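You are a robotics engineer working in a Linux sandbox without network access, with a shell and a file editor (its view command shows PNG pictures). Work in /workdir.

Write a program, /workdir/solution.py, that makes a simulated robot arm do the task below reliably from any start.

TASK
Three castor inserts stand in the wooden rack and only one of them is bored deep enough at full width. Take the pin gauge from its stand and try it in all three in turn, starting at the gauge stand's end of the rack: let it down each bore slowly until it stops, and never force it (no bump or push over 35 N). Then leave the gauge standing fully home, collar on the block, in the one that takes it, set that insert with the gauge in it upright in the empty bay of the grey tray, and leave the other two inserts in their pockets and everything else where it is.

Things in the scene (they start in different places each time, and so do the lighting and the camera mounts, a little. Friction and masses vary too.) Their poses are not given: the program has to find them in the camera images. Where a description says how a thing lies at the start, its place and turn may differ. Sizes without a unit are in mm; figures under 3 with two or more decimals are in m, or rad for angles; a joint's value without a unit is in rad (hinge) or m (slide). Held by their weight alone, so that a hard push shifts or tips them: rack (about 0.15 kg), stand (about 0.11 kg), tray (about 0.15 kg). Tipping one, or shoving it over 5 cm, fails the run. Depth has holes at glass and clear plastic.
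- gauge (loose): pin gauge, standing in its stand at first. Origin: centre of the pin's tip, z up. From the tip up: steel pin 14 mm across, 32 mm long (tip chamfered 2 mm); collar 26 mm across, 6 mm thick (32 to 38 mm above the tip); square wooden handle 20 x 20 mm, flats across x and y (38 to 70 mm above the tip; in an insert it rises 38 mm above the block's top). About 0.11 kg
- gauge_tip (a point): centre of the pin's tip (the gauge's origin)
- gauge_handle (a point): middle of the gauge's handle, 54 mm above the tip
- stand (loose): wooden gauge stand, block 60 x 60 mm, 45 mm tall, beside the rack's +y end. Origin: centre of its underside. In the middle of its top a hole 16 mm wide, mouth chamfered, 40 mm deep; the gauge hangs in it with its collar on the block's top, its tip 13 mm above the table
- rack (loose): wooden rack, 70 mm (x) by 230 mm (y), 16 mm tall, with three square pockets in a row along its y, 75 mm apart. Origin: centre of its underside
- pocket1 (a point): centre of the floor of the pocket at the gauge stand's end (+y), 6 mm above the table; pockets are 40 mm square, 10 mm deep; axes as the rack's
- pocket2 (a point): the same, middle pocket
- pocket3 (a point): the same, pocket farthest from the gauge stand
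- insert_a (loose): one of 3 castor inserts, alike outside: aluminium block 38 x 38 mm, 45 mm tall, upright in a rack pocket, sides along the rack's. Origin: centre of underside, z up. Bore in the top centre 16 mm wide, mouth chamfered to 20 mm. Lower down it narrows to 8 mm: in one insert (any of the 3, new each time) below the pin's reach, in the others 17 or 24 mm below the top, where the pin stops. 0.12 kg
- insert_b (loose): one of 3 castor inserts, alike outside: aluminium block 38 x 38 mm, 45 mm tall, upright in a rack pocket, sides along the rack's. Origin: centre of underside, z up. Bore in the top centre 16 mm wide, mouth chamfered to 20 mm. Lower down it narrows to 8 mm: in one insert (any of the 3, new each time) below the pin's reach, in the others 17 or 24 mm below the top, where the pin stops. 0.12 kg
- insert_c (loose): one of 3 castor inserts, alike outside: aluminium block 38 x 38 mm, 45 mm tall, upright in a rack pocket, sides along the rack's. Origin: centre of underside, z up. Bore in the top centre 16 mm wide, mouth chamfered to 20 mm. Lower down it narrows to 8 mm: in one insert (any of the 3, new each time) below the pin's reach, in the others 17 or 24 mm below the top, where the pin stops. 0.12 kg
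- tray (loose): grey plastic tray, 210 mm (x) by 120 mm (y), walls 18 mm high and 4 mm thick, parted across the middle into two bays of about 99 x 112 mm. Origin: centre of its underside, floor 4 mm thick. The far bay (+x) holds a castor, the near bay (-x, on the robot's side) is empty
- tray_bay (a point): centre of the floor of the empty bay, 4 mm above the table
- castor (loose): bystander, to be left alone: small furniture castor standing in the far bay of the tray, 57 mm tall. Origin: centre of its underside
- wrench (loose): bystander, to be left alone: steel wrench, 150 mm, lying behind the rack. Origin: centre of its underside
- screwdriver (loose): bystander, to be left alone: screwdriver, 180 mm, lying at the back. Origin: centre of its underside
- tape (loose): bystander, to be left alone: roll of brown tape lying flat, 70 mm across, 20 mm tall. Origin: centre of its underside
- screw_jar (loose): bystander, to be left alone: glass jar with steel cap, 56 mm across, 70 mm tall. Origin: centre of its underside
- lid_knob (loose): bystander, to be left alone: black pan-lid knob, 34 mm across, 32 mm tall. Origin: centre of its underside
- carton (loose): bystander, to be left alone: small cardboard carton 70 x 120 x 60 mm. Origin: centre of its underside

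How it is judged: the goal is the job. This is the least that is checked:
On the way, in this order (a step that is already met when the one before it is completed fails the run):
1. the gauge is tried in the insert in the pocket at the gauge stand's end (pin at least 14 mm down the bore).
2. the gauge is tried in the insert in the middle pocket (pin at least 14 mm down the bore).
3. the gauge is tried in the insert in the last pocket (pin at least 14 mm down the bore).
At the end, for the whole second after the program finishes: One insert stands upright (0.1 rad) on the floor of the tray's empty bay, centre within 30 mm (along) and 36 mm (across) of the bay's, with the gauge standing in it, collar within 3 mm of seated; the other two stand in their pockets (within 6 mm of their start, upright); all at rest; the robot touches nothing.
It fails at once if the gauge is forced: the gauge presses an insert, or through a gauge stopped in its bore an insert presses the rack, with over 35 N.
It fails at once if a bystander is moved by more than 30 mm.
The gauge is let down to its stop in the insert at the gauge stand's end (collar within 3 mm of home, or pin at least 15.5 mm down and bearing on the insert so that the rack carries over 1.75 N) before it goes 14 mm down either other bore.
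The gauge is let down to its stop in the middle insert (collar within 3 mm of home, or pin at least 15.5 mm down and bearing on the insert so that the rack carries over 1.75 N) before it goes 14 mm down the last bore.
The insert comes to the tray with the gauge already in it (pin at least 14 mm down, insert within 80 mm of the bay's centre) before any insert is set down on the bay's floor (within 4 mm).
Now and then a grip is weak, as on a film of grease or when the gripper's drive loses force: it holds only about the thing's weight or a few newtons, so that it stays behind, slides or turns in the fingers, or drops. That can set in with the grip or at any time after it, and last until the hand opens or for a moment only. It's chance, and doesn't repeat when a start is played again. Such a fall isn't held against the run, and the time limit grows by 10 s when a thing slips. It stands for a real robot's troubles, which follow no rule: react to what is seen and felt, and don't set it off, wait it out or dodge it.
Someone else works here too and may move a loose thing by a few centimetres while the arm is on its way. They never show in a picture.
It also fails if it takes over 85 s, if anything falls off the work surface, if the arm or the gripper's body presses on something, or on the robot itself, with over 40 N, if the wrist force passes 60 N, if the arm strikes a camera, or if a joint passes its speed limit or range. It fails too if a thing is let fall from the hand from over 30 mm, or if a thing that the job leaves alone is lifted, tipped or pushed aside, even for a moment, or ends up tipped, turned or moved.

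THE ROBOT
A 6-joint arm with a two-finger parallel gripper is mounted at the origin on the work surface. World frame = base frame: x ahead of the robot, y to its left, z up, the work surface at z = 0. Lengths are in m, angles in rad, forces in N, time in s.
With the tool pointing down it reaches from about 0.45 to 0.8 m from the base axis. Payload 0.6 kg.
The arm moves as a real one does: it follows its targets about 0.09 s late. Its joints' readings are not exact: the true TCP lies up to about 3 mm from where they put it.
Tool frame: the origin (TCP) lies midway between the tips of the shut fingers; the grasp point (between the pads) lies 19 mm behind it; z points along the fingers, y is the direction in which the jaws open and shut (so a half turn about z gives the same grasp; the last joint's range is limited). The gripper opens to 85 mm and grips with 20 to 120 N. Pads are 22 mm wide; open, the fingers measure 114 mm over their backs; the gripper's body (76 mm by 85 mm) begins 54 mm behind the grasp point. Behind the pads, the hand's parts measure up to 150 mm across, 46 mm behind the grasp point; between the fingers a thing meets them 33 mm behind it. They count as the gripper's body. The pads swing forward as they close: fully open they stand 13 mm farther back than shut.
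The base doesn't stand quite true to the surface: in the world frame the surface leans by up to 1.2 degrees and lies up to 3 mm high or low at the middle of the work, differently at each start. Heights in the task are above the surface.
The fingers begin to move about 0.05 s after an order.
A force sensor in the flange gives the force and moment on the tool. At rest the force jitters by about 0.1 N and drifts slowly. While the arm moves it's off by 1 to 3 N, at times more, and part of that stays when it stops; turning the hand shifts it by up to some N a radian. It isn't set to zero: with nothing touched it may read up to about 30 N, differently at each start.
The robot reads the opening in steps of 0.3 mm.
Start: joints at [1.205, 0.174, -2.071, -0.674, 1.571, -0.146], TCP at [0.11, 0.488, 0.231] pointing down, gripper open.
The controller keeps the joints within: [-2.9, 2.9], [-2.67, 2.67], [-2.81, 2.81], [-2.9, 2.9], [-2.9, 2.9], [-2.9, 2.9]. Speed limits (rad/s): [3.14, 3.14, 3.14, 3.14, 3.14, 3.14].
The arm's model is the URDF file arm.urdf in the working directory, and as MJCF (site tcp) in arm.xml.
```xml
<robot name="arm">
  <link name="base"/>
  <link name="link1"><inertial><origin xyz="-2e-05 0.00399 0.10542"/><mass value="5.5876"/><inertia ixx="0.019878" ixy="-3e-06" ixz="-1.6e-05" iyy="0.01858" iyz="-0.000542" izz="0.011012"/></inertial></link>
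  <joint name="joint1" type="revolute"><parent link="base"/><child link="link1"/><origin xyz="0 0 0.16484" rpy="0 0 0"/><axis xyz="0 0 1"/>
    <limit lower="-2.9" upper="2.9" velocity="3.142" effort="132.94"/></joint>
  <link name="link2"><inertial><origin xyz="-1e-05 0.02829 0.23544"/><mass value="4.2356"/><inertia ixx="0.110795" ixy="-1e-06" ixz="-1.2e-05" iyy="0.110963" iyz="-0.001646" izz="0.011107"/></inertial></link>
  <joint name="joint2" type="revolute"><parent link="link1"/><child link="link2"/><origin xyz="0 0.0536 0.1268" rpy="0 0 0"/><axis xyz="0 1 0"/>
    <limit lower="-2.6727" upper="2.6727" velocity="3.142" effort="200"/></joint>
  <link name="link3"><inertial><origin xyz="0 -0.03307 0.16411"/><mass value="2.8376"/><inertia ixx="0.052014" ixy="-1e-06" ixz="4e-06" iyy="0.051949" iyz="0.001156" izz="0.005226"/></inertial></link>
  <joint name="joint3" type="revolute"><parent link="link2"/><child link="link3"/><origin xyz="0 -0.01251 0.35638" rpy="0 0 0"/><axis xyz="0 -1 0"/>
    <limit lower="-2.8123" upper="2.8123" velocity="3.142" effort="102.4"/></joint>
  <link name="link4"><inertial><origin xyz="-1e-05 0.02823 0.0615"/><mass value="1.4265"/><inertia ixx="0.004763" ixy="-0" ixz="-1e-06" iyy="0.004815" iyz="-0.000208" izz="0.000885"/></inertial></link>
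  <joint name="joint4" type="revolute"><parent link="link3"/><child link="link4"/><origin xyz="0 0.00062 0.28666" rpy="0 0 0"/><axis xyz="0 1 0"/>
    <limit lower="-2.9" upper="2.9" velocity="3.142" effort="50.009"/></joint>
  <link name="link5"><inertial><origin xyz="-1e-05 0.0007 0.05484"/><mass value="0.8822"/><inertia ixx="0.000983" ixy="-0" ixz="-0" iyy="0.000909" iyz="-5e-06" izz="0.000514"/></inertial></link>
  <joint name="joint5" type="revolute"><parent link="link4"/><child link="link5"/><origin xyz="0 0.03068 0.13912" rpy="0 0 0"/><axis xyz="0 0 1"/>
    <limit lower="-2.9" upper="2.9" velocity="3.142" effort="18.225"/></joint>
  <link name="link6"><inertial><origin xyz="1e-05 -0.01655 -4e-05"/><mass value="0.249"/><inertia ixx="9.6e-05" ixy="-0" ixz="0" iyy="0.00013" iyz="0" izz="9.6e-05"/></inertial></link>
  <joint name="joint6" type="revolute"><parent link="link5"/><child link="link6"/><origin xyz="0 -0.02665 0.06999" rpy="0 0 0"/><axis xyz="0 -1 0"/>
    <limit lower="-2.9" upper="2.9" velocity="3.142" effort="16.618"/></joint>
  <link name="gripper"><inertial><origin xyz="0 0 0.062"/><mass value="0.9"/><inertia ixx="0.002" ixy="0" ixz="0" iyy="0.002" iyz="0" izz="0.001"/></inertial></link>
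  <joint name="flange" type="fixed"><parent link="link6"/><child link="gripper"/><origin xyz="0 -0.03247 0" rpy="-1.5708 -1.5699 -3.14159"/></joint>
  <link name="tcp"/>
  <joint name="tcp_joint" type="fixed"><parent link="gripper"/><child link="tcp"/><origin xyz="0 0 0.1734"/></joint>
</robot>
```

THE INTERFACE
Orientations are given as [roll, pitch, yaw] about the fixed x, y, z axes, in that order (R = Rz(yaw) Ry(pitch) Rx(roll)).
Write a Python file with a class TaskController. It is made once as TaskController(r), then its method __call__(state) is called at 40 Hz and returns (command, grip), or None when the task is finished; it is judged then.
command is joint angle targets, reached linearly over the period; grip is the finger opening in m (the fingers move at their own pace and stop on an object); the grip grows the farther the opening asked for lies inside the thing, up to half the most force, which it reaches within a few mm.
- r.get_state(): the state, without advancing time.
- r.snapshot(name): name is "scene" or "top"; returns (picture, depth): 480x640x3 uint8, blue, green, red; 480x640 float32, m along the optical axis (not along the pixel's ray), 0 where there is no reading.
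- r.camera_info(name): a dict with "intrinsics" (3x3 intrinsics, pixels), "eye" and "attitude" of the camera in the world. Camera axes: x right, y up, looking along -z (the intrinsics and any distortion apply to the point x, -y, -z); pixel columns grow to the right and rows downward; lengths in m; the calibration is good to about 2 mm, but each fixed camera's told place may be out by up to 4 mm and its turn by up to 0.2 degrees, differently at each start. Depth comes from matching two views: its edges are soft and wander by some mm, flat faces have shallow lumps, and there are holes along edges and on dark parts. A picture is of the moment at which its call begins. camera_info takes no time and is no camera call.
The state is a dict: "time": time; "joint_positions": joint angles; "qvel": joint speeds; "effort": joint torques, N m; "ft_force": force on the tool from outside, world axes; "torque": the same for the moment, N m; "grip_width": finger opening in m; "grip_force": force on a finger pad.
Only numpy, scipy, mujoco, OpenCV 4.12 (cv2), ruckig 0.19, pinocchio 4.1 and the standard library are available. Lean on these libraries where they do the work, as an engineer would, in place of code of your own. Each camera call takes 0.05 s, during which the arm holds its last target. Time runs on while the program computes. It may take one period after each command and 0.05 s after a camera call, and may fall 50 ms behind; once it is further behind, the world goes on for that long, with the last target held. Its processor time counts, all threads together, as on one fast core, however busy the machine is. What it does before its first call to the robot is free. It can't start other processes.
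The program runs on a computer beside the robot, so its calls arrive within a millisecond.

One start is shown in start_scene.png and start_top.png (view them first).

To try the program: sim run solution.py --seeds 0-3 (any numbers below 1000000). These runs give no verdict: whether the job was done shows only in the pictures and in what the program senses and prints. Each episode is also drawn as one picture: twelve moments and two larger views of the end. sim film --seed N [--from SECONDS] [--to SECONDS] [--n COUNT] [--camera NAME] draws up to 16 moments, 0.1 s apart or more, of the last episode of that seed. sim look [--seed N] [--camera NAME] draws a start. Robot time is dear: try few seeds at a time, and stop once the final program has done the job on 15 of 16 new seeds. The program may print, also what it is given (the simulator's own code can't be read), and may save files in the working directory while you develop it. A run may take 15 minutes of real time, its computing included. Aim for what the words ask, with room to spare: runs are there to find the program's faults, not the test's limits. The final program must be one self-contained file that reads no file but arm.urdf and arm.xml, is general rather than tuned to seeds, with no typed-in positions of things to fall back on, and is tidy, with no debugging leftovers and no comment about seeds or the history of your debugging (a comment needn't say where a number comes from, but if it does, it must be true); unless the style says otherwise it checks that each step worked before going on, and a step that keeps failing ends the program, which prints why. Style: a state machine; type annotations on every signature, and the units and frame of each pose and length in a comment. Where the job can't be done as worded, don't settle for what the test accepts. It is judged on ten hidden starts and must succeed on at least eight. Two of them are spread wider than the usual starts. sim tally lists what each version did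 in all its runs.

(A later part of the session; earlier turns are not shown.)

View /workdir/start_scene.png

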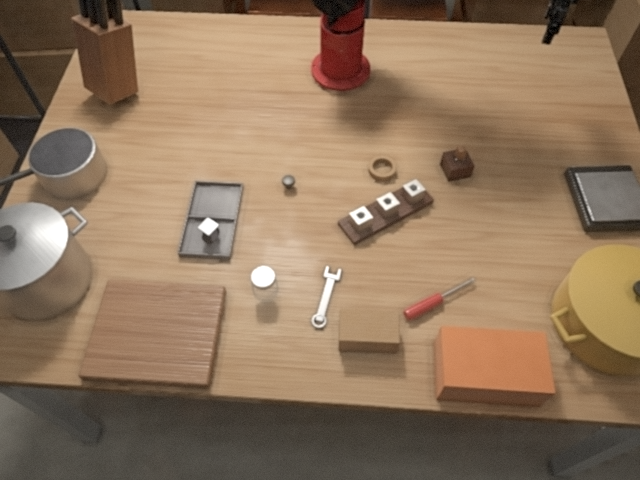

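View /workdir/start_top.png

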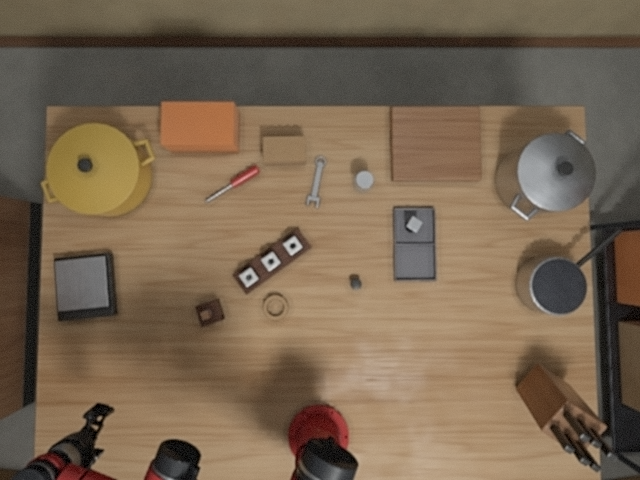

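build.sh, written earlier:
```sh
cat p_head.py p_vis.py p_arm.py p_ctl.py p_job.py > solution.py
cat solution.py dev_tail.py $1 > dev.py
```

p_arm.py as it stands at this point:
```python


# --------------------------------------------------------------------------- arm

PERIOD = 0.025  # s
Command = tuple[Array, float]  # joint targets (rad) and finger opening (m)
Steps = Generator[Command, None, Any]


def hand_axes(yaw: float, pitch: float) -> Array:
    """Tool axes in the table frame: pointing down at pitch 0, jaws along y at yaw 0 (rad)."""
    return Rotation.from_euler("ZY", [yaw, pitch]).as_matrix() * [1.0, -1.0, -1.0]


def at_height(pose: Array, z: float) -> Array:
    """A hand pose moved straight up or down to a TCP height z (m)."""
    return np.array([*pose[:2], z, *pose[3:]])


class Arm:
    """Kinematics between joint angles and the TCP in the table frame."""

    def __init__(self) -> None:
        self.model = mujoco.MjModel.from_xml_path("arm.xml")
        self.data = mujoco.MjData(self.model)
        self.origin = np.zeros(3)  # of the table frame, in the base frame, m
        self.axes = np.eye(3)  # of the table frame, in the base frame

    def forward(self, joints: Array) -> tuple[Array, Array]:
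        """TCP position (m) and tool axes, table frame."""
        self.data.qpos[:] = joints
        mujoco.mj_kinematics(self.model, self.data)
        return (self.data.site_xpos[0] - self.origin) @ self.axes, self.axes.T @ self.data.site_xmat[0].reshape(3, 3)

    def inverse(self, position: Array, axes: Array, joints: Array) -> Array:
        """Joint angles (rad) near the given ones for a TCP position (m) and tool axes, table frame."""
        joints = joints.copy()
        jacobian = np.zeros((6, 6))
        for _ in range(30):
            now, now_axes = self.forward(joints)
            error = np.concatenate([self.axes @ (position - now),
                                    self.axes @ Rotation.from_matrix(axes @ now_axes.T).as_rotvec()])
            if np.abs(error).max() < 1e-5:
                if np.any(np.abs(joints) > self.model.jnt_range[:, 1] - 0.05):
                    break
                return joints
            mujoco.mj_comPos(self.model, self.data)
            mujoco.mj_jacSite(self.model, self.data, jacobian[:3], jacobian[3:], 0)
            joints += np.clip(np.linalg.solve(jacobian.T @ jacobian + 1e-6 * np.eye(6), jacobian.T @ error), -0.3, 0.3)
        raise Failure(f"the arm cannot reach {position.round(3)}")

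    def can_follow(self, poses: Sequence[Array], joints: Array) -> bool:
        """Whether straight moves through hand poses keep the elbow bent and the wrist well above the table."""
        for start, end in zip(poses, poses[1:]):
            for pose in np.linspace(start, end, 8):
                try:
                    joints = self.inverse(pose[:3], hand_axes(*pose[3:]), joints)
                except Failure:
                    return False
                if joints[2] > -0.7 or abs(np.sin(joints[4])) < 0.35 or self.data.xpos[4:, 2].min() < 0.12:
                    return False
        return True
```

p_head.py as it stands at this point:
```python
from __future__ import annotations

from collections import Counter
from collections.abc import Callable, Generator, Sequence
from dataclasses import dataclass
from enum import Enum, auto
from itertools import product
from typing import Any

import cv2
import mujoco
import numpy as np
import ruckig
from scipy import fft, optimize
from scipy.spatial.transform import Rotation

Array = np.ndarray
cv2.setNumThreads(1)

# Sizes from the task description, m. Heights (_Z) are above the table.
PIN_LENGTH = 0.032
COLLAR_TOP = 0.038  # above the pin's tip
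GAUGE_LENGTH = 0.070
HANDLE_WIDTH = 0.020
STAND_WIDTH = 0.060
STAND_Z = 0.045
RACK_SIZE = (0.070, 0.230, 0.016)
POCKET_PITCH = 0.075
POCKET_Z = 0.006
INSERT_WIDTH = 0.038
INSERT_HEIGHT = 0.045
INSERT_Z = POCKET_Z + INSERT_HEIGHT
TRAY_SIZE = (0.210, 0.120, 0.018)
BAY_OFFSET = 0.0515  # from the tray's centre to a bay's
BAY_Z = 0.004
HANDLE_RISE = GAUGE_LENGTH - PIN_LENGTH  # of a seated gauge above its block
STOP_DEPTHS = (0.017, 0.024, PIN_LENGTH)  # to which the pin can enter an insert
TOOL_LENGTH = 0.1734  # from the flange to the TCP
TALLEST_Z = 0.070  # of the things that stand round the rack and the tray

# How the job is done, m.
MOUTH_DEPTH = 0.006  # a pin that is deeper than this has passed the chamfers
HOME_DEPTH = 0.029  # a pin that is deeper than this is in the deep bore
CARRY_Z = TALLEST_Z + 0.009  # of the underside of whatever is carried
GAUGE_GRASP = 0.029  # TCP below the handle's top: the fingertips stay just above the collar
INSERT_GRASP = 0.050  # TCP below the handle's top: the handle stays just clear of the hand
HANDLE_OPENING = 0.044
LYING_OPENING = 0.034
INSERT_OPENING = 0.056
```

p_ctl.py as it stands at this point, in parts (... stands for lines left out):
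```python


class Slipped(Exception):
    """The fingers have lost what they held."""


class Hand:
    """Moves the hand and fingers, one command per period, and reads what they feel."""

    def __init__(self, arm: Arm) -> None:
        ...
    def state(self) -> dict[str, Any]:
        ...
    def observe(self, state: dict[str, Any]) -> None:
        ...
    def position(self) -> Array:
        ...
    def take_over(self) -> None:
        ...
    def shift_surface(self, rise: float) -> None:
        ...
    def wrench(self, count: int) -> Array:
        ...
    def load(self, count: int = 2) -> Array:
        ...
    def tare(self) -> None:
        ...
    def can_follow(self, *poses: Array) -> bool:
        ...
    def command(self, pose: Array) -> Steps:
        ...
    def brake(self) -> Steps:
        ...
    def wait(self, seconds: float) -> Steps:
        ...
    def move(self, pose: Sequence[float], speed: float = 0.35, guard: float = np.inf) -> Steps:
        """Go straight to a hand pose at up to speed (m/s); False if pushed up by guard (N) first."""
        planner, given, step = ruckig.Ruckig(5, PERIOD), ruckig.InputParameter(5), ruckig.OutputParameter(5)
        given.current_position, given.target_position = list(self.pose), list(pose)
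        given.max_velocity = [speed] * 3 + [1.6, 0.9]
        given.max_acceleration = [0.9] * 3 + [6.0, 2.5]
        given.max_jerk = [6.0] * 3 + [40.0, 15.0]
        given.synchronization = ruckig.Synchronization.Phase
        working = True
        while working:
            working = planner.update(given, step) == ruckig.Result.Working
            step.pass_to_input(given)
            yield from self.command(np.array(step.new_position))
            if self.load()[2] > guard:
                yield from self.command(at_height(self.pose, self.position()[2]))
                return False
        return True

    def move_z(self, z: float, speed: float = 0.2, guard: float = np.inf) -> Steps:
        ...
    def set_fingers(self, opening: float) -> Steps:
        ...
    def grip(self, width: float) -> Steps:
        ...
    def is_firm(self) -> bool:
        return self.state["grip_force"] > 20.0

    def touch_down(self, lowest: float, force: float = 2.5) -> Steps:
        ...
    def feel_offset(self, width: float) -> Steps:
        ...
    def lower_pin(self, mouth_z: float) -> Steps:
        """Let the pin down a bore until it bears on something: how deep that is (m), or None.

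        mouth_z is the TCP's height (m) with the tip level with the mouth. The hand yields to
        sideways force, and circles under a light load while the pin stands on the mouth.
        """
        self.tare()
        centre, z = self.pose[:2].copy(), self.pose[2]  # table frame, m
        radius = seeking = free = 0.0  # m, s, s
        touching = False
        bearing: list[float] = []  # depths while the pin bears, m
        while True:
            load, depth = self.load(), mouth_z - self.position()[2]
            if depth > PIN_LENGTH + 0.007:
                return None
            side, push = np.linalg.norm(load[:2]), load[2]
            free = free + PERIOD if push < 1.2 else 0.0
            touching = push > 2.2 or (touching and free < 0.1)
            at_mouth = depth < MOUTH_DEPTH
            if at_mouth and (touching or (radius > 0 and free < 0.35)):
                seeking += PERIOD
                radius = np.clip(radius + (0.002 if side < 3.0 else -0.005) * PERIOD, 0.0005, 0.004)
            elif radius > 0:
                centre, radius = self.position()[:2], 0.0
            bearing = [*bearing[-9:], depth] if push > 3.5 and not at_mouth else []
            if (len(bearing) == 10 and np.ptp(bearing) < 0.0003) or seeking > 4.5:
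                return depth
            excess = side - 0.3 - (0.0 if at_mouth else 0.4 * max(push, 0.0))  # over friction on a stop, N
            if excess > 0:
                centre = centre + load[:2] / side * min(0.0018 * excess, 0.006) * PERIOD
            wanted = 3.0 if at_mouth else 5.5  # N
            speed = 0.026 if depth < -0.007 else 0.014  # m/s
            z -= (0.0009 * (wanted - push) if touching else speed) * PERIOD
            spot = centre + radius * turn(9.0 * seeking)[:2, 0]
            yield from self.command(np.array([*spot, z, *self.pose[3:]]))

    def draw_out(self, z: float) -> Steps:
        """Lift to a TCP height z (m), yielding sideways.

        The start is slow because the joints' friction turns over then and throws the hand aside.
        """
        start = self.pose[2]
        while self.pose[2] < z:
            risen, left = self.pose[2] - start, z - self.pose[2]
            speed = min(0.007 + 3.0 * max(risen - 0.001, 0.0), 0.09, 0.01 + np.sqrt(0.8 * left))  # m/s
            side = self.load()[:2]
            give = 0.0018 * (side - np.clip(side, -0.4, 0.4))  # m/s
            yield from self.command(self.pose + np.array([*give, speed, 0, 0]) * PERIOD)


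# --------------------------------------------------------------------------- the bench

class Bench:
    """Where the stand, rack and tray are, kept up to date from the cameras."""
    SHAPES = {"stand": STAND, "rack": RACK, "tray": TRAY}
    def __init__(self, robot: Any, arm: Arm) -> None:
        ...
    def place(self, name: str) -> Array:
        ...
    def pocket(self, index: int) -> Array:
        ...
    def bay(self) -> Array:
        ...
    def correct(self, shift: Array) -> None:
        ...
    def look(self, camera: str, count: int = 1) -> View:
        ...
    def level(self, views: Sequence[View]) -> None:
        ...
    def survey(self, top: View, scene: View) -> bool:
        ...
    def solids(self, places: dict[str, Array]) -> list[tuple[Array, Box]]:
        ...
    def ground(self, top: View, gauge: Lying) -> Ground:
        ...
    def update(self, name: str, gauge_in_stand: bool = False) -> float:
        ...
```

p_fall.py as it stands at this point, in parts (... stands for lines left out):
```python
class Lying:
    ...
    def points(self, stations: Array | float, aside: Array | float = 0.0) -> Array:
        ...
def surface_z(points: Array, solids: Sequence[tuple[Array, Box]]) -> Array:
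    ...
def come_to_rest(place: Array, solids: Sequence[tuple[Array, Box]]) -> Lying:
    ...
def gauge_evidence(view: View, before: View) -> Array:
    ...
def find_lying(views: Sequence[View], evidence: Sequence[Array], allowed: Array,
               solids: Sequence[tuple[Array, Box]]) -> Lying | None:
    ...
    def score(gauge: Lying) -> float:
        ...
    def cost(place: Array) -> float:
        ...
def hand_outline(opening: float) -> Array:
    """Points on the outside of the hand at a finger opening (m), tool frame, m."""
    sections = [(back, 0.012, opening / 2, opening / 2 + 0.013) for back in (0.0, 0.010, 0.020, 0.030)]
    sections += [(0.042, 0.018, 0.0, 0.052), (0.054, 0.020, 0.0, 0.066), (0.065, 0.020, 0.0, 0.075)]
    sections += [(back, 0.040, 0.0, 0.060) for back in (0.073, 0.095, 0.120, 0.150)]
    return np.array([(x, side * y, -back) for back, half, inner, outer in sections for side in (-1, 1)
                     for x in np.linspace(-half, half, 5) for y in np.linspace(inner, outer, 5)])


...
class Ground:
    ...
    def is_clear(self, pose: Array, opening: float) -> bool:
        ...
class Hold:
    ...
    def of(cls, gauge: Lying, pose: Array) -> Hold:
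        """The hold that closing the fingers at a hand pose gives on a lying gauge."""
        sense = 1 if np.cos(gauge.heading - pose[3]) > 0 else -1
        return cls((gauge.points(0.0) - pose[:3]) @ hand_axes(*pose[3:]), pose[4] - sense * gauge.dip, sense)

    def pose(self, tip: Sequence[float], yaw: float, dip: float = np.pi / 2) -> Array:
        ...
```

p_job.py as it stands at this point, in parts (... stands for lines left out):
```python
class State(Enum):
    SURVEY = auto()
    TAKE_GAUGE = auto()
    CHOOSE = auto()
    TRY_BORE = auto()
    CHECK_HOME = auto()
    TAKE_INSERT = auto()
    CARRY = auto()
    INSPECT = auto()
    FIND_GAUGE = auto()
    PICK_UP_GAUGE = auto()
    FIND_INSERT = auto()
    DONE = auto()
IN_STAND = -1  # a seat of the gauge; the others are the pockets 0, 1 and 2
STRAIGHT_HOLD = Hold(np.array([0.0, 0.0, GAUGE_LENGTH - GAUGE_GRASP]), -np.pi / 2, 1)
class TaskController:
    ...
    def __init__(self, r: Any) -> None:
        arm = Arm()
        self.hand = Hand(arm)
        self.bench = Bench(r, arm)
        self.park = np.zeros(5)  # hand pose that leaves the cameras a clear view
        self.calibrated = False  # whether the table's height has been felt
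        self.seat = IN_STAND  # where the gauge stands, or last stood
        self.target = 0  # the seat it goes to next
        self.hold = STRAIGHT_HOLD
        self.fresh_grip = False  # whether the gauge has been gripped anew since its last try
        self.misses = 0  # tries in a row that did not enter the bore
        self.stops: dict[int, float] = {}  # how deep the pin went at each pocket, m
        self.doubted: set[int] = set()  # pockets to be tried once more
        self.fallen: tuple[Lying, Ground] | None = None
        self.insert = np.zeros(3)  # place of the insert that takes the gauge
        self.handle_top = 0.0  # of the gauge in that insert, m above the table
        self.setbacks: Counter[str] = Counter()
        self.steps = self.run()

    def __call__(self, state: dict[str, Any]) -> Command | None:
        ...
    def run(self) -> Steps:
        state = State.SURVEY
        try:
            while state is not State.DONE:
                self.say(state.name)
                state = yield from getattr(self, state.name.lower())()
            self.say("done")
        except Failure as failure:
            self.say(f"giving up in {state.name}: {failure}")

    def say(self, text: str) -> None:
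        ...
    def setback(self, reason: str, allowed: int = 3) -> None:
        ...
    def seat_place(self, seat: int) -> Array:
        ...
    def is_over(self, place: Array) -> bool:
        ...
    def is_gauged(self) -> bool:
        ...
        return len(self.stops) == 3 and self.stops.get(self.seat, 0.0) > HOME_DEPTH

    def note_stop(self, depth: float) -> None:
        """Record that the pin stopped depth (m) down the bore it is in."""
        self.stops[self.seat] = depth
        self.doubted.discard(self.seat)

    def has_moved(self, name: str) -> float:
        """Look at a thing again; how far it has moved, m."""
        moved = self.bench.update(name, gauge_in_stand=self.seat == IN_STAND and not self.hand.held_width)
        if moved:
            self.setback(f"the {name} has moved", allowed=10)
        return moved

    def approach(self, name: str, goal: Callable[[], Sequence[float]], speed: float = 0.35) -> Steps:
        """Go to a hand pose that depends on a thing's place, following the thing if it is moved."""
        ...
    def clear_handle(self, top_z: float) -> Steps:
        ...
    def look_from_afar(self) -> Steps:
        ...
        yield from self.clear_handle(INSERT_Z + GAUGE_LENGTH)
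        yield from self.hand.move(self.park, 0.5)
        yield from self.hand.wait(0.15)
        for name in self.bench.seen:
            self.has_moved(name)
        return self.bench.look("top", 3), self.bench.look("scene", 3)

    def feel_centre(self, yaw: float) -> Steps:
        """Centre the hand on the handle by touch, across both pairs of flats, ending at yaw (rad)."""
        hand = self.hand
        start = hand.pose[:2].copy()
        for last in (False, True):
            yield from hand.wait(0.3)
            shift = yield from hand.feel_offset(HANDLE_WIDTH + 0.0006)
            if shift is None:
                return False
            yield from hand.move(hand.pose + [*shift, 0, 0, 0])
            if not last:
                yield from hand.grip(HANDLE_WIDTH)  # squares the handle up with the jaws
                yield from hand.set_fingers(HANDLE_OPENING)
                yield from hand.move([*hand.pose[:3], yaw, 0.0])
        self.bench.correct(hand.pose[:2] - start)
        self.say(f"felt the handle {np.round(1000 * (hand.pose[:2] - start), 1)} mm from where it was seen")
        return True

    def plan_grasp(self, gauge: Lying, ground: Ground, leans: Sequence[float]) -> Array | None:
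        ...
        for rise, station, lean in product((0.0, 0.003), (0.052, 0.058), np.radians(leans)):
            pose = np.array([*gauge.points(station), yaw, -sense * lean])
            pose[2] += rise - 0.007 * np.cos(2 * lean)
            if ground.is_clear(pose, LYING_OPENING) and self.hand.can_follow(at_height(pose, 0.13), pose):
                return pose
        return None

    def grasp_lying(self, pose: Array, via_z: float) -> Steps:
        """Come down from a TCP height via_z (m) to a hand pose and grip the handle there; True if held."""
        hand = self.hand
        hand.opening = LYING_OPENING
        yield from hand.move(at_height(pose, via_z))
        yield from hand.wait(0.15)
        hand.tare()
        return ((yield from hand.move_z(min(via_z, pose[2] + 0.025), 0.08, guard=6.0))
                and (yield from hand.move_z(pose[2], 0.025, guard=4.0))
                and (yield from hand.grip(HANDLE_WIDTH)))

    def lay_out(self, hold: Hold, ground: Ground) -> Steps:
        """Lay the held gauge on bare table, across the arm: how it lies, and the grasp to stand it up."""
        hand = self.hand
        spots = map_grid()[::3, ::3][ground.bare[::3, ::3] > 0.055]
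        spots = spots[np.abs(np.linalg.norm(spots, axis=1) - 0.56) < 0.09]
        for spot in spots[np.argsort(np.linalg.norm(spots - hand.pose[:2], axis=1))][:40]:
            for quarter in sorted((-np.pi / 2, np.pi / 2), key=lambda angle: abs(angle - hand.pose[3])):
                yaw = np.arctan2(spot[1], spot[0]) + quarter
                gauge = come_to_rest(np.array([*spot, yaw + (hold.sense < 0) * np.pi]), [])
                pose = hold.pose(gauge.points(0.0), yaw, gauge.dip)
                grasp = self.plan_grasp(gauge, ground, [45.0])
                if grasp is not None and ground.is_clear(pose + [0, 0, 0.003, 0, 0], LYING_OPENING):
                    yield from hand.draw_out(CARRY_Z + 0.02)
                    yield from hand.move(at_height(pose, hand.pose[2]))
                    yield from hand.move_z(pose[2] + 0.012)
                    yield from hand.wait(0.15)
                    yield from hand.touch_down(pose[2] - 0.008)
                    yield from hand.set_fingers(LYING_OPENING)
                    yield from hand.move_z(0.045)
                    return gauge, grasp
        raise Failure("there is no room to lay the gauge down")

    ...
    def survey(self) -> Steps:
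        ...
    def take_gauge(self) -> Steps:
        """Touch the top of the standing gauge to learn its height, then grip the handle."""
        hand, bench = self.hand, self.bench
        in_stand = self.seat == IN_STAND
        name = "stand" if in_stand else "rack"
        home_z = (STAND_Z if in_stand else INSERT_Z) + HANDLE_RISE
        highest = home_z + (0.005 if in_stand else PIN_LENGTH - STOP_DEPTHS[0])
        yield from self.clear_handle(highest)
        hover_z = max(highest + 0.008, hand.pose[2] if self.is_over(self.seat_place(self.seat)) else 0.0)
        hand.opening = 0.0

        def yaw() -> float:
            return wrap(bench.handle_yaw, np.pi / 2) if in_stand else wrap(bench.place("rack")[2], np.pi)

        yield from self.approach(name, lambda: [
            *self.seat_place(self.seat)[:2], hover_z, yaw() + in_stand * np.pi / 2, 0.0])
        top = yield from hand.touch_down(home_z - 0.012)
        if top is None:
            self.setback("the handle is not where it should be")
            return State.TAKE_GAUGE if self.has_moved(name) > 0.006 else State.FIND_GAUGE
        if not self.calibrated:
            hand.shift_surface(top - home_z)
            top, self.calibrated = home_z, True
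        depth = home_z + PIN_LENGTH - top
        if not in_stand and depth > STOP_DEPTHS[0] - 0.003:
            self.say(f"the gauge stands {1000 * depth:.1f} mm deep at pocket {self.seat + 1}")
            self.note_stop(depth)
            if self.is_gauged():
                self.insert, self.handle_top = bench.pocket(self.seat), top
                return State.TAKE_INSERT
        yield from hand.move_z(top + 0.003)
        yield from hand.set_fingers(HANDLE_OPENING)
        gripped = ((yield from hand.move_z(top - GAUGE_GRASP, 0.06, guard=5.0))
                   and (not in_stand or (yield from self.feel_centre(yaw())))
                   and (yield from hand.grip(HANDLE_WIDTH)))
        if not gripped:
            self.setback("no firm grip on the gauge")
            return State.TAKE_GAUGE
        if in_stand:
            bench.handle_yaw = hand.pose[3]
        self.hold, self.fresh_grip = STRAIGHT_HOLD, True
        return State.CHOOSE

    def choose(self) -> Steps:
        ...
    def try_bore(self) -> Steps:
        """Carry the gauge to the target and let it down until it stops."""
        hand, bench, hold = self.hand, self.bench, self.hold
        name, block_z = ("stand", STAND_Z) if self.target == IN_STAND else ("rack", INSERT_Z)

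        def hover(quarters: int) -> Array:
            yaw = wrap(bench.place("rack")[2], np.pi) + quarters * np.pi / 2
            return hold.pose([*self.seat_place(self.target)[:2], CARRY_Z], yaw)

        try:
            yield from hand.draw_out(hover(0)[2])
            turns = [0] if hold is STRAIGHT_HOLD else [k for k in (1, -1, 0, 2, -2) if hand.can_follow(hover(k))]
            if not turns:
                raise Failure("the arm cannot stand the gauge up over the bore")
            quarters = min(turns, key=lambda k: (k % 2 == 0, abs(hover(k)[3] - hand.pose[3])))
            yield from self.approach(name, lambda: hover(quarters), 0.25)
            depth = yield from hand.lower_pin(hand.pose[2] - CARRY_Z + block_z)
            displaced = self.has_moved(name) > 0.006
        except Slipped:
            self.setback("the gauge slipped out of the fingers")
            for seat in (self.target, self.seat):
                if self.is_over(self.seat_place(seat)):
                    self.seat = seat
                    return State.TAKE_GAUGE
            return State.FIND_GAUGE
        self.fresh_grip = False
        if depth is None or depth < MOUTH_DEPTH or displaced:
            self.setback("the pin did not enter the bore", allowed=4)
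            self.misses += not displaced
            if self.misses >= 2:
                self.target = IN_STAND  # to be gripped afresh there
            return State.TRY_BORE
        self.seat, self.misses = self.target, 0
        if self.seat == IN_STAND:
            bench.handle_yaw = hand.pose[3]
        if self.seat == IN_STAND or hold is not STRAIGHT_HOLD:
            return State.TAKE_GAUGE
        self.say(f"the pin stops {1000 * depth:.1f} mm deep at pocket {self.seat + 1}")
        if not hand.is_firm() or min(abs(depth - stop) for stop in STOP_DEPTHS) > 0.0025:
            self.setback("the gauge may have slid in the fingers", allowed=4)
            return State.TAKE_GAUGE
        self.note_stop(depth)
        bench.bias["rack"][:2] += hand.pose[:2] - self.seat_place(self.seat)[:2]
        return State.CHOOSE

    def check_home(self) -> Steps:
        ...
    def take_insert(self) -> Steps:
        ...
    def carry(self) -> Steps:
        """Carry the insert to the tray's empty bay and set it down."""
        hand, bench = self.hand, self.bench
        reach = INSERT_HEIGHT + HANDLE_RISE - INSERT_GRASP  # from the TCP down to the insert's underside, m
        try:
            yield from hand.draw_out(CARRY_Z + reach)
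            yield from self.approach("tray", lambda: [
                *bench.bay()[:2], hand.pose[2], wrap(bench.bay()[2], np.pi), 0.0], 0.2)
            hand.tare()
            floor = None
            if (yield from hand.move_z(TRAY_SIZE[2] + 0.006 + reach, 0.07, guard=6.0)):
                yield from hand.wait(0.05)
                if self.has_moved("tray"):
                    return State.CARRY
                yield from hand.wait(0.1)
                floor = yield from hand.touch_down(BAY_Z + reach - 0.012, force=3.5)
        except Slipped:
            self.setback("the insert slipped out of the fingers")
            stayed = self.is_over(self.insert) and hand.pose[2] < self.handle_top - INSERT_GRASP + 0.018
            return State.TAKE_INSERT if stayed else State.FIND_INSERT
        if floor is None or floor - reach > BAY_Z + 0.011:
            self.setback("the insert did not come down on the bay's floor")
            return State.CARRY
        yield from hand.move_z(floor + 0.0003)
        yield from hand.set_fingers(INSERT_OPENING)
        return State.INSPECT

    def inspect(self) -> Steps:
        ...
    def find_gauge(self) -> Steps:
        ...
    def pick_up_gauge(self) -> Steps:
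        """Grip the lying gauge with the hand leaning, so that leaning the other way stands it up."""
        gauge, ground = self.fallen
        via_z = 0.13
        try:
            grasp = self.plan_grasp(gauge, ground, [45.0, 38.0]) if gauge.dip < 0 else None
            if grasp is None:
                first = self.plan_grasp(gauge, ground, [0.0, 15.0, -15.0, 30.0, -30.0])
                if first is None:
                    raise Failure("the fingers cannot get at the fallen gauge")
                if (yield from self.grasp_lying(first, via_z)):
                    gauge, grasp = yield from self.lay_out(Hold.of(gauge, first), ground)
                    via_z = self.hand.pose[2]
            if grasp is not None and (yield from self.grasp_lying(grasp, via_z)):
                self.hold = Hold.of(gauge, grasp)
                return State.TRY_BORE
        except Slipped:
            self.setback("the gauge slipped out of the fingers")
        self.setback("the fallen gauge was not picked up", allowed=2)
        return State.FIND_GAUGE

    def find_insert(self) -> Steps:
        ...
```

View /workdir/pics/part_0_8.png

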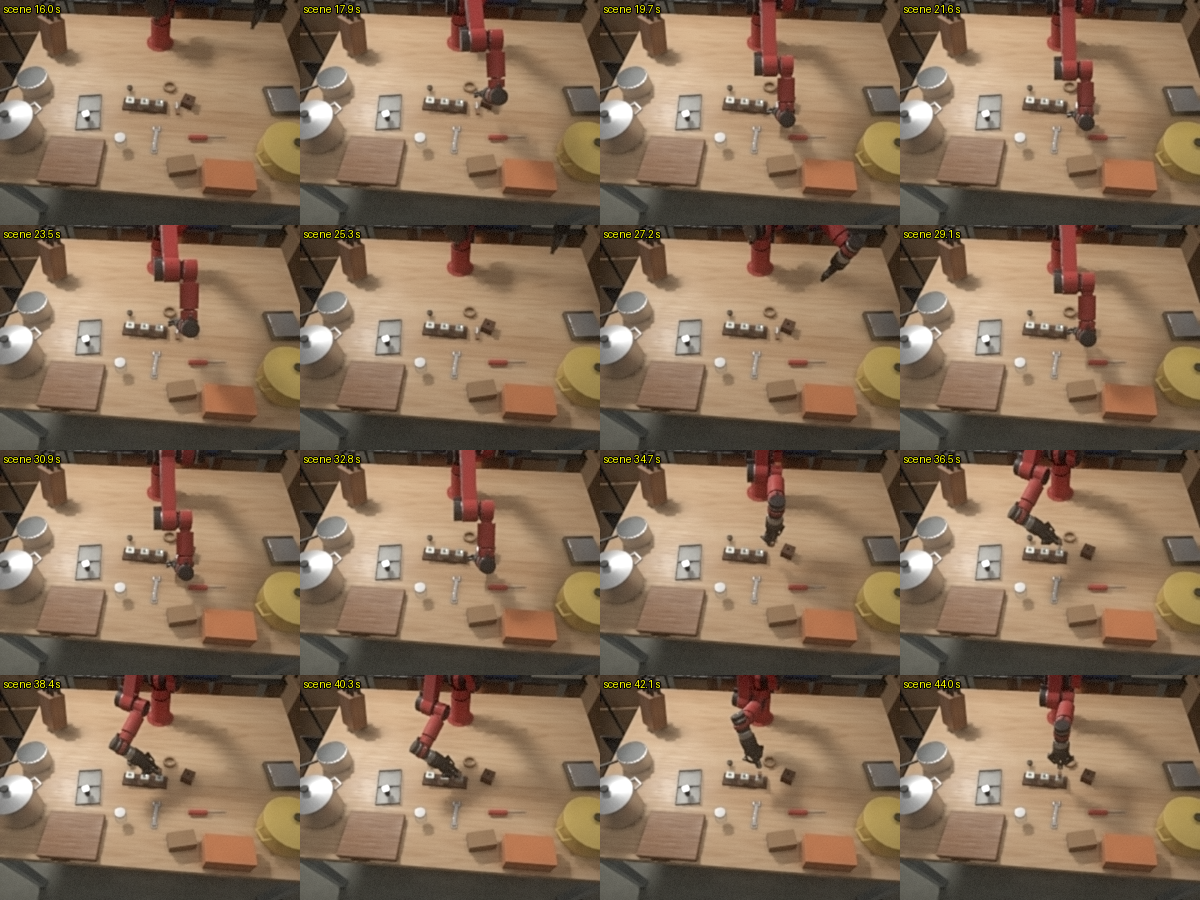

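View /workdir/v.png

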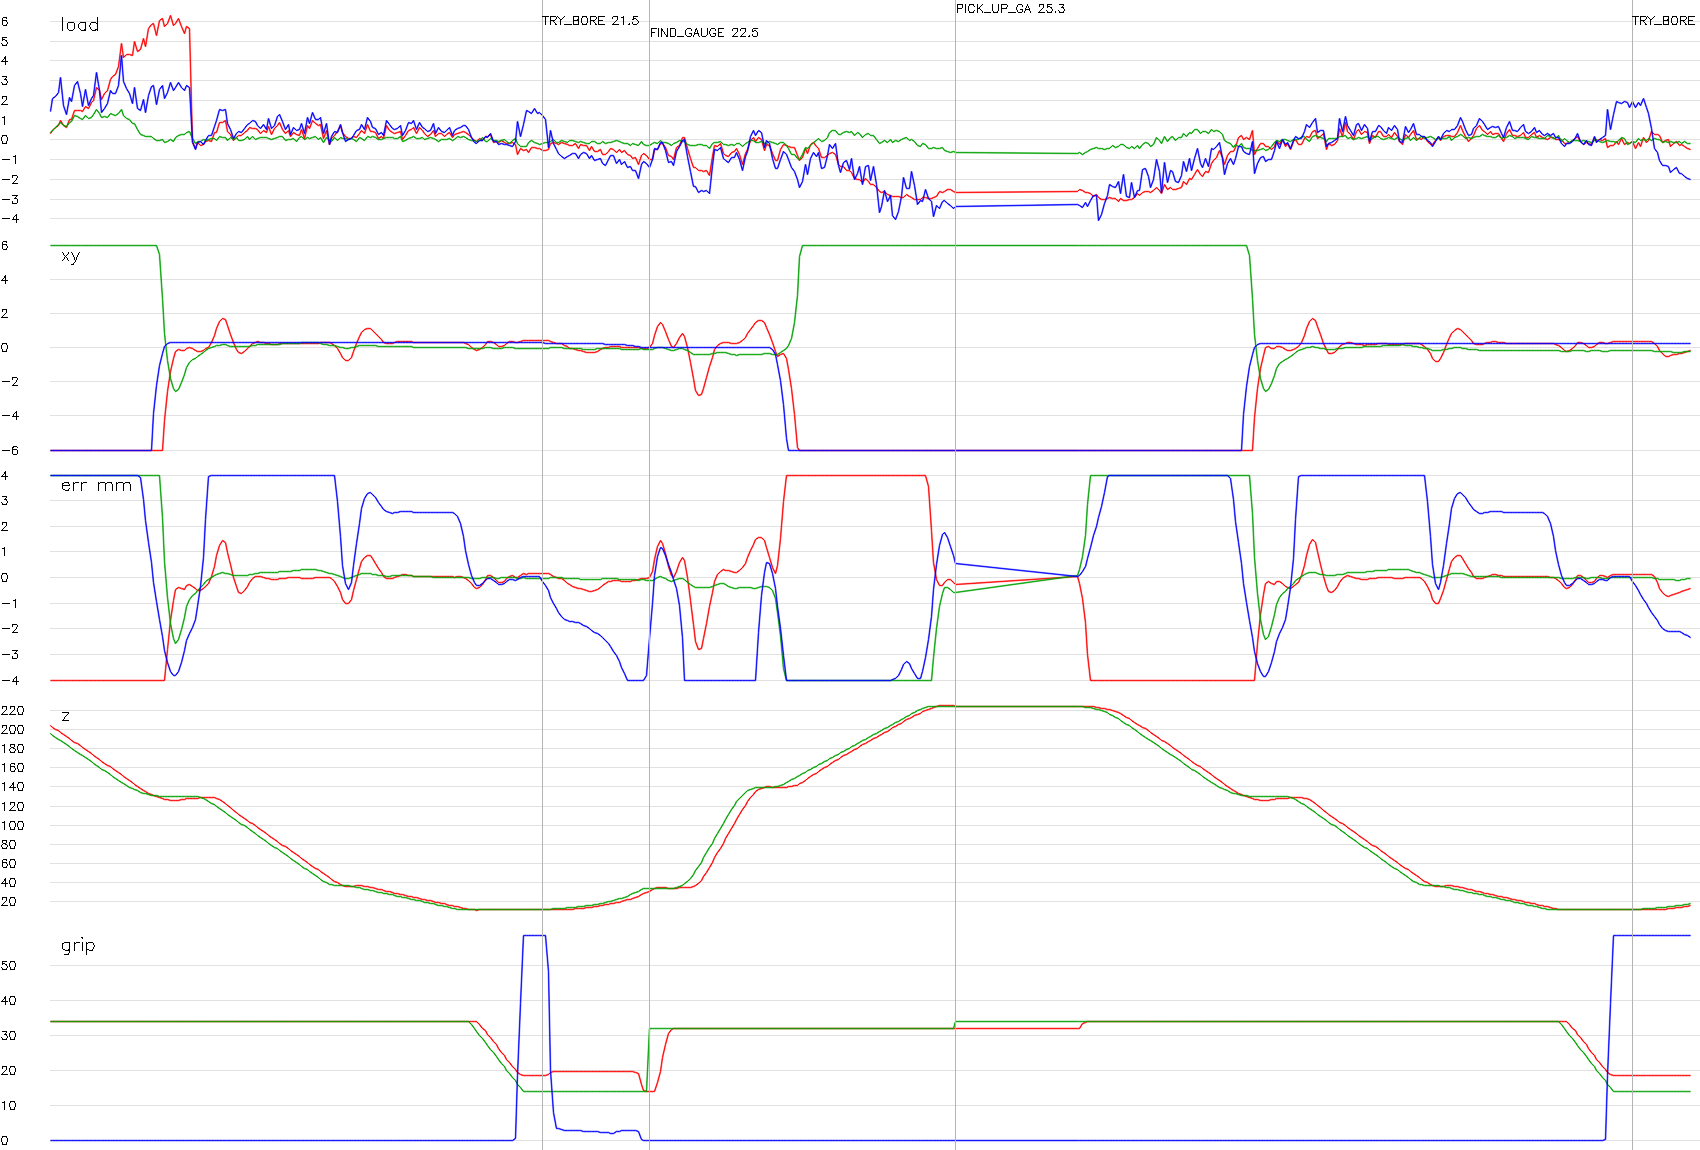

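```bash
cd /workdir; python - <<'E'
import pickle,numpy as np
np.set_printoptions(suppress=True,precision=2,linewidth=200)
log,_=pickle.load(open('data/run_a29b1a.pkl','rb'))
L=[l for l in log if 54<l['time']<61];f0=np.mean([l['ft_force'] for l in L[:10]],0)
for i in range(0,len(L)-12,14): print(round(L[i]['time'],1),np.mean([l['ft_force'] for l in L[i:i+12]],0)-f0,np.mean([l['load'] for l in L[i:i+12]],0),L[i]['cmd'][:3]*1e3,L[i]['p']*1e3)
E
```

```text
54.1 [ 0.01 -0.08  0.1 ] [-0.02 -0.01  0.27] [546.94   6.55 120.  ] [546.87   6.64 119.97]
54.5 [ 0.06 -0.48  0.59] [-0.05 -0.06  0.85] [546.94   6.55 112.2 ] [547.36   6.56 115.04]
54.8 [ 0.32 -0.39  0.69] [-0.09 -0.08  0.96] [546.94   6.55 103.1 ] [547.06   6.49 105.74]
55.2 [ 0.08 -0.51  0.4 ] [-0.09 -0.07  0.67] [546.94   6.55  95.2 ] [546.92   6.55  96.66]
55.5 [-0.1  -0.41  0.6 ] [-0.23 -0.08  0.86] [546.94   6.55  90.3 ] [547.     6.5   91.77]
55.9 [-0.05 -0.56  1.03] [-0.63 -0.12  1.3 ] [546.87   6.53  85.4 ] [546.86   6.55  86.75]
56.2 [-0.18 -0.41  0.44] [-0.61 -0.07  0.7 ] [546.84   6.52  80.5 ] [546.84   6.52  81.89]
56.6 [-0.31 -0.4   0.84] [-0.58 -0.08  1.11] [546.81   6.52  75.6 ] [546.85   6.49  77.03]
56.9 [-0.38 -0.23  2.72] [-1.16  0.24  2.98] [546.81   6.52  70.7 ] [547.01   6.51  72.32]
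57.3 [-0.12 -0.16  3.27] [-0.94  0.17  3.53] [546.81   6.52  69.43] [547.2    6.53  70.03]
57.6 [-0.07 -0.34  2.75] [-0.8   0.05  3.01] [546.81   6.52  68.77] [546.76   6.53  68.92]
58.0 [-0.21 -0.47  3.02] [-1.11  0.06  3.28] [546.81   6.52  68.  ] [546.79   6.53  68.2 ]
58.3 [-0.36 -0.51  3.15] [-1.45  0.1   3.41] [546.81   6.52  67.31] [546.78   6.52  67.5 ]
58.7 [-0.71 -0.3   3.06] [-1.65  0.07  3.32] [546.81   6.52  66.64] [546.78   6.51  66.83]
59.0 [-0.63 -0.41  2.81] [-1.63 -0.    3.08] [546.78   6.52  65.95] [546.72   6.49  66.08]
59.4 [-0.55 -0.28  2.56] [-1.51 -0.09  2.83] [546.72   6.52  65.18] [546.68   6.48  65.35]
59.7 [-0.62 -0.78  2.5 ] [-1.58 -0.13  2.76] [546.65   6.52  64.34] [546.63   6.49  64.51]
60.1 [-0.61 -0.85  2.39] [-1.48 -0.2   2.65] [546.55   6.51  63.48] [546.53   6.5   63.67]
60.4 [-0.8  -0.43  2.88] [-1.72 -0.18  3.15] [546.46   6.5   62.56] [546.46   6.51  62.8 ]
```

```bash
cd /workdir; python - <<'E'
def rep(s,a,b):
    assert a in s,a
    return s.replace(a,b)
s=open('p_arm.py').read()
a=s.index('    def can_follow')
s=s[:a]+'''    def along(self, start: Array, end: Array, joints: Array) -> Iterator[Array]:
        """Joint angles (rad) at PATH_STEPS even steps of the straight move between two hand poses."""
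        for pose in np.linspace(start, end, PATH_STEPS + 1)[1:]:
            joints = self.inverse(pose[:3], hand_axes(*pose[3:]), joints)
            yield joints

    def can_follow(self, poses: Sequence[Array], joints: Array) -> bool:
        """Whether straight moves through hand poses keep clear of singular postures and of the table."""
        try:
            for start, end in zip(poses, poses[1:]):
                for joints in self.along(start, end, joints):
                    if joints[2] > -0.7 or abs(np.sin(joints[4])) < 0.35 or self.data.xpos[4:, 2].min() < 0.12:
                        return False
        except Failure:
            return False
        return True
'''
s=rep(s,"PERIOD = 0.025  # s\n","PERIOD = 0.025  # s\nPATH_STEPS = 8\n")
open('p_arm.py','w').write(s)
s=open('p_head.py').read();s=rep(s,"Generator, Sequence","Generator, Iterator, Sequence");open('p_head.py','w').write(s)

s=open('p_ctl.py').read()
a=s.index('        planner, given, step');b=s.index('            if self.load()[2] > guard')
s=s[:a]+'''        start, change = self.pose, np.array(pose) - self.pose
        path = [self.joints, *self.arm.along(start, start + change, self.joints)]
        length = max(np.linalg.norm(change[:3]), 1e-4)  # m
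        swing = max(np.abs(np.diff(path, axis=0)).max() * PATH_STEPS, 1e-4)  # of the busiest joint, rad
        planner, given, step = ruckig.Ruckig(1, PERIOD), ruckig.InputParameter(1), ruckig.OutputParameter(1)
        given.current_position, given.target_position = [0.0], [1.0]
        given.max_velocity = [min(speed / length, 2.0 / swing)]
        given.max_acceleration = [min(1.0 / length, 6.0 / swing)]
        given.max_jerk = [min(6.0 / length, 40.0 / swing)]
        working = True
        while working:
            working = planner.update(given, step) == ruckig.Result.Working
            step.pass_to_input(given)
            yield from self.command(start + change * step.new_position[0])
'''+s[b:]
s=rep(s,'''        """Let the pin down a bore until it bears on something: how deep that is (m), or None.
''','''        """Let the pin down a bore: how deep it went (m), and whether it ran freely to a stop.
''')
s=rep(s,"radius = seeking = free = 0.0  # m, s, s","radius = 0.0  # of the circling, m\n        seeking = rubbing = free = 0.0  # s")
s=rep(s,'''PIN_LENGTH + 0.007:
                return None''','''PIN_LENGTH + 0.007:
                return depth, False''')
s=rep(s,'''            if (len(bearing) == 10 and np.ptp(bearing) < 0.0003) or seeking > 4.5:
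                return depth
''','''            rubbing = rubbing + PERIOD if touching and depth > 2 * MOUTH_DEPTH else 0.0
            if len(bearing) == 10 and np.ptp(bearing) < 0.0003:
                return depth, True
            if seeking > 4.5 or rubbing > 1.3:
                return depth, False
''')
s=rep(s,'''        """Lift to a TCP height z (m), yielding sideways.
''','''        """Lift what is held to a TCP height z (m), yielding sideways; put it back if the grip fades.
''')
s=rep(s,'''            yield from self.command(self.pose + np.array([*give, speed, 0, 0]) * PERIOD)
''','''            yield from self.command(self.pose + np.array([*give, speed, 0, 0]) * PERIOD)
            if not self.is_firm():
                yield from self.brake()
                yield from self.move_z(start, 0.04, guard=3.0)
                self.held_width = 0.0
                raise Slipped
''')
s=rep(s,'''        return self.state["grip_force"] > 20.0''','''        return any(state["grip_force"] > 20.0 for state in self.states[-2:])''')
s=rep(s,'"""The fingers have lost what they held."""','"""The fingers have lost their hold."""')
open('p_ctl.py','w').write(s)

s=open('p_fall.py').read()
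a=s.index('    sections = [(back');b=s.index('    return np.array([(x, side')
s=s[:a]+'''    gap = opening / 2
    # Distance behind the TCP, half thickness along x, and inner and outer distance along y.
    sections = [(back, 0.012, gap, gap + 0.013) for back in (0.0, 0.010, 0.020, 0.030)]
    sections += [(0.040, 0.014, 0.0, gap + 0.023), (0.050, 0.018, 0.0, gap + 0.034), (0.065, 0.020, 0.0, 0.065)]
    sections += [(0.080, 0.020, 0.0, 0.075), *((back, 0.040, 0.0, 0.045) for back in (0.073, 0.095, 0.120, 0.150))]
'''+s[b:]
s=rep(s,'''        return cls((gauge.points(0.0) - pose[:3]) @ hand_axes(*pose[3:]), pose[4] - sense * gauge.dip, sense)''','''        tip = (gauge.points(0.0) - pose[:3]) @ hand_axes(*pose[3:]) * [1, 0, 1]  # the jaws centre it
        return cls(tip, pose[4] - sense * gauge.dip, sense)''')
open('p_fall.py','w').write(s)

s=open('p_job.py').read()
a=s.index('    def feel_centre');b=s.index('    def grasp_lying')
s=s[:a]+'''    def grip_handle(self, feel: bool) -> Steps:
        """Grip the upright handle across one pair of flats, to square it up, and then the other.

        With feel, the hand is first centred on it by touch each time. True if it is held.
        """
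        hand = self.hand
        start = hand.pose[:2].copy()
        for second in (False, True):
            if second:
                yield from hand.set_fingers(HANDLE_OPENING)
                yield from hand.move(hand.pose - [0, 0, 0, np.sign(hand.pose[3]) * np.pi / 2, 0])
            yield from hand.wait(0.3 if feel else 0.15)
            if feel:
                shift = yield from hand.feel_offset(HANDLE_WIDTH + 0.0006)
                if shift is None:
                    return False
                yield from hand.move(hand.pose + [*shift, 0, 0, 0])
            held = yield from hand.grip(HANDLE_WIDTH)
        if feel:
            self.bench.correct(hand.pose[:2] - start)
            self.bench.handle_yaw = hand.pose[3]
            self.say(f"felt the handle {np.round(1000 * (hand.pose[:2] - start), 1)} mm from where it was seen")
        return held

    def plan_grasp(self, gauge: Lying, ground: Ground, stations: Sequence[float], leans: Sequence[float]) -> Array | None:
        """A free hand pose at one of stations (m from the tip), leaning to the tip by one of leans (degrees)."""
        yaw = wrap(gauge.heading, np.pi)
        sense = np.cos(gauge.heading - yaw)
        for rise, aside, station, lean in product((0.0, 0.004), (0.0, 0.004, -0.004), stations, np.radians(leans)):
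            on_pin = station < PIN_LENGTH
            pose = np.array([*gauge.points(station, aside * (1 + on_pin)), yaw, -sense * lean])
            pose[2] += rise - 0.008 * np.cos(2 * lean)
            if ground.is_clear(pose, LYING_OPENING) and self.hand.can_follow(at_height(pose, 0.13), pose):
                return pose
        return None

'''+s[b:]
s=rep(s,'''def grasp_lying(self, pose: Array, via_z: float) -> Steps:
        """Come down from a TCP height via_z (m) to a hand pose and grip the handle there; True if held."""''','''def grasp_lying(self, pose: Array, width: float, via_z: float) -> Steps:
        """Come down from a TCP height via_z (m) to a hand pose and grip a width (m) there; True if held."""''')
s=rep(s,'''guard=4.0))
                and (yield from hand.grip(HANDLE_WIDTH)))''','''guard=4.0))
                and (yield from hand.grip(width)))''')
s=rep(s,"self.plan_grasp(gauge, ground, [45.0])","self.plan_grasp(gauge, ground, [0.051], [45.0])")
a=s.index('        via_z = 0.13\n');b=s.index('                self.hold = Hold.of(gauge, grasp)')
s=s[:a]+'''        via_z = 0.13  # TCP height, m
        try:
            grasp = self.plan_grasp(gauge, ground, [0.051, 0.056], [45.0, 38.0]) if gauge.dip < 0 else None
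            if grasp is None:
                for width, stations in ((HANDLE_WIDTH, [0.053, 0.062]), (PIN_WIDTH, [0.016, 0.008])):
                    first = self.plan_grasp(gauge, ground, stations, [0.0, 15.0, -15.0, 30.0, -30.0])
                    if first is not None:
                        break
                else:
                    raise Failure("the fingers cannot get at the fallen gauge")
                if (yield from self.grasp_lying(first, width, via_z)):
                    gauge, grasp = yield from self.lay_out(Hold.of(gauge, first), ground)
                    via_z = self.hand.pose[2]
            if grasp is not None and (yield from self.grasp_lying(grasp, HANDLE_WIDTH, via_z)):
'''+s[b:]
s=rep(s,'''        def yaw() -> float:
            return wrap(bench.handle_yaw, np.pi / 2) if in_stand else wrap(bench.place("rack")[2], np.pi)

        yield from self.approach(name, lambda: [
            *self.seat_place(self.seat)[:2], hover_z, yaw() + in_stand * np.pi / 2, 0.0])
''','''        side = 1 if hand.pose[3] > -1.0 else -1

        def hover() -> list[float]:
            flats = wrap(bench.handle_yaw if in_stand else bench.place("rack")[2], np.pi / 2)
            return [*self.seat_place(self.seat)[:2], hover_z, flats + side * np.pi / 2, 0.0]

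        yield from self.approach(name, hover)
''')
a=s.index('        gripped = ((yield');b=s.index('        self.hold, self.fresh_grip = STRAIGHT_HOLD, True')
s=s[:a]+'''        if not ((yield from hand.move_z(top - GAUGE_GRASP, 0.06, guard=5.0))
                and (yield from self.grip_handle(feel=in_stand))):
            self.setback("no firm grip on the gauge")
            return State.TAKE_GAUGE
'''+s[b:]
s=rep(s,"depth = yield from hand.lower_pin","depth, stopped = yield from hand.lower_pin")
s=rep(s,"if depth is None or depth < MOUTH_DEPTH or displaced:","if displaced or not MOUTH_DEPTH < depth < PIN_LENGTH + 0.007:")
s=rep(s,"if not hand.is_firm() or min(","if not (stopped and hand.is_firm()) or min(")
s=rep(s,"the gauge may have slid in the fingers","the gauge may have slid or turned in the fingers")
s=s.replace("slipped out of the fingers","slipped")
s=rep(s,'''    def has_moved(self, name: str) -> float:
        """Look at a thing again; how far it has moved, m."""
        moved = self.bench.update(name, gauge_in_stand=self.seat == IN_STAND and not self.hand.held_width)
''','''    def has_moved(self, name: str) -> float:
        """Look at a thing again; how far it has moved, m."""
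        moved = self.bench.update(name, gauge_in_stand=self.state is State.TAKE_GAUGE)
''')
a=s.index("        state = State.SURVEY\n");b=s.index("    def say")
s=s[:a]+'''        try:
            while self.state is not State.DONE:
                self.say(self.state.name)
                self.state = yield from getattr(self, self.state.name.lower())()
            self.say("done")
        except Failure as failure:
            self.say(f"giving up in {self.state.name}: {failure}")

'''+s[b:]
s=rep(s,"        self.steps = self.run()","        self.state = State.SURVEY\n        self.steps = self.run()")
# a gauge that was only put back on the table is still where it lay
open('p_job.py','w').write(s)
s=open('p_head.py').read();s=rep(s,"PIN_LENGTH = 0.032\n","PIN_WIDTH = 0.014\nPIN_LENGTH = 0.032\n");open('p_head.py','w').write(s)
E
sh build.sh inj_drop.py; sim run dev.py --seeds 7,9,11,12
```

```text
seed 7: ran (86.25 s, 4.05 s of it while the program computed)
  peaks (forces smoothed over 0.04 s; joint_speed as a share of its limit): {'wrist_N': 9.82, 'joint_speed': 0.64}
  printed:
    id 353e0f
     10.7 s  felt the handle [1.3 0.6] mm from where it was seen
    INJECT 12.7417
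     13.1 s  the gauge slipped
     13.1 s  FIND_GAUGE
     15.4 s  PICK_UP_GAUGE
     46.4 s  the gauge stands 32.3 mm deep at pocket 1
     56.9 s  the pin stops 17.5 mm deep at pocket 2
     63.0 s  the pin stops 24.6 mm deep at pocket 3
     69.9 s  the pin stops 32.2 mm deep at pocket 1
     72.3 s  the gauge is home at pocket 1, 32.2 mm deep
     84.3 s  done
    moved {'stand': [-1.0, 0.0, -0.1], 'rack': [0.7, -0.3, -0.3], 'tray': [-1.2, -1.4, -0.2]}
seed 9: ran (88.63 s, 4.68 s of it while the program computed)
  peaks (forces smoothed over 0.04 s; joint_speed as a share of its limit): {'wrist_N': 8.92, 'joint_speed': 0.64}
  printed:
    id 4c0b80
     11.0 s  felt the handle [-5.6 -1.2] mm from where it was seen
    INJECT 13.1667
     13.6 s  the gauge slipped
     13.6 s  FIND_GAUGE
     16.0 s  PICK_UP_GAUGE
     38.5 s  the rack has moved
     46.5 s  the gauge stands 17.2 mm deep at pocket 1
     51.5 s  no firm grip on the gauge
     54.9 s  the gauge stands 17.2 mm deep at pocket 1
     65.7 s  the pin stops 24.1 mm deep at pocket 2
     72.5 s  the pin stops 31.9 mm deep at pocket 3
     75.1 s  the gauge is home at pocket 3, 32.0 mm deep
     86.8 s  done
    moved {'stand': [0.4, -0.0, -0.2], 'rack': [-0.2, -1.2, 0.2], 'tray': [-0.7, -0.2, 0.3]}
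seed 11: stopped at 85.00 s: out of time (85.0 s, 3.8 s of it while the program computed)
  peaks (forces smoothed over 0.04 s; joint_speed as a share of its limit): {'wrist_N': 7.91, 'joint_speed': 0.64}
  printed:
    id 7e8d8c
     11.1 s  felt the handle [0.7 2.5] mm from where it was seen
    INJECT 13.175
     13.6 s  the gauge slipped
     13.6 s  FIND_GAUGE
     16.2 s  PICK_UP_GAUGE
     41.6 s  the rack has moved
     45.7 s  the gauge stands 17.6 mm deep at pocket 1
     57.1 s  the pin stops 32.6 mm deep at pocket 2
     63.4 s  the pin stops 25.0 mm deep at pocket 3
     70.0 s  the pin stops 32.6 mm deep at pocket 2
     72.6 s  the gauge is home at pocket 2, 32.6 mm deep
     84.5 s  done
    moved {'stand': [-0.6, -0.4, -0.4], 'rack': [-1.5, 0.1, 0.1], 'tray': [-1.3, -0.4, -0.3]}
seed 12: ran (89.12 s, 3.92 s of it while the program computed)
  peaks (forces smoothed over 0.04 s; joint_speed as a share of its limit): {'wrist_N': 8.46, 'joint_speed': 0.64}
  printed:
    id 65f434
     10.9 s  felt the handle [-5.2  0.5] mm from where it was seen
     11.4 s  the gauge slipped
     21.5 s  felt the handle [0. 0.] mm from where it was seen
    INJECT 23.5417
     23.9 s  the gauge slipped
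     23.9 s  FIND_GAUGE
     26.6 s  PICK_UP_GAUGE
     44.6 s  the rack has moved
     49.5 s  the gauge stands 24.4 mm deep at pocket 1
     61.0 s  the pin stops 32.3 mm deep at pocket 2
     66.7 s  the pin stops 17.6 mm deep at pocket 3
     73.3 s  the pin stops 32.3 mm deep at pocket 2
     76.0 s  the gauge is home at pocket 2, 32.6 mm deep
     87.2 s  done
    moved {'stand': [-0.1, 0.1, -0.2], 'rack': [-0.9, -4.2, -0.2], 'tray': [-0.3, 0.3, -0.4]}
seed 7 drawn, picture: /workdir/pics/film_32_7.png
seed 9 drawn, picture: /workdir/pics/film_32_9.png
seed 11 drawn, picture: /workdir/pics/film_32_11.png
seed 12 drawn, picture: /workdir/pics/film_32_12.png
4 run
```

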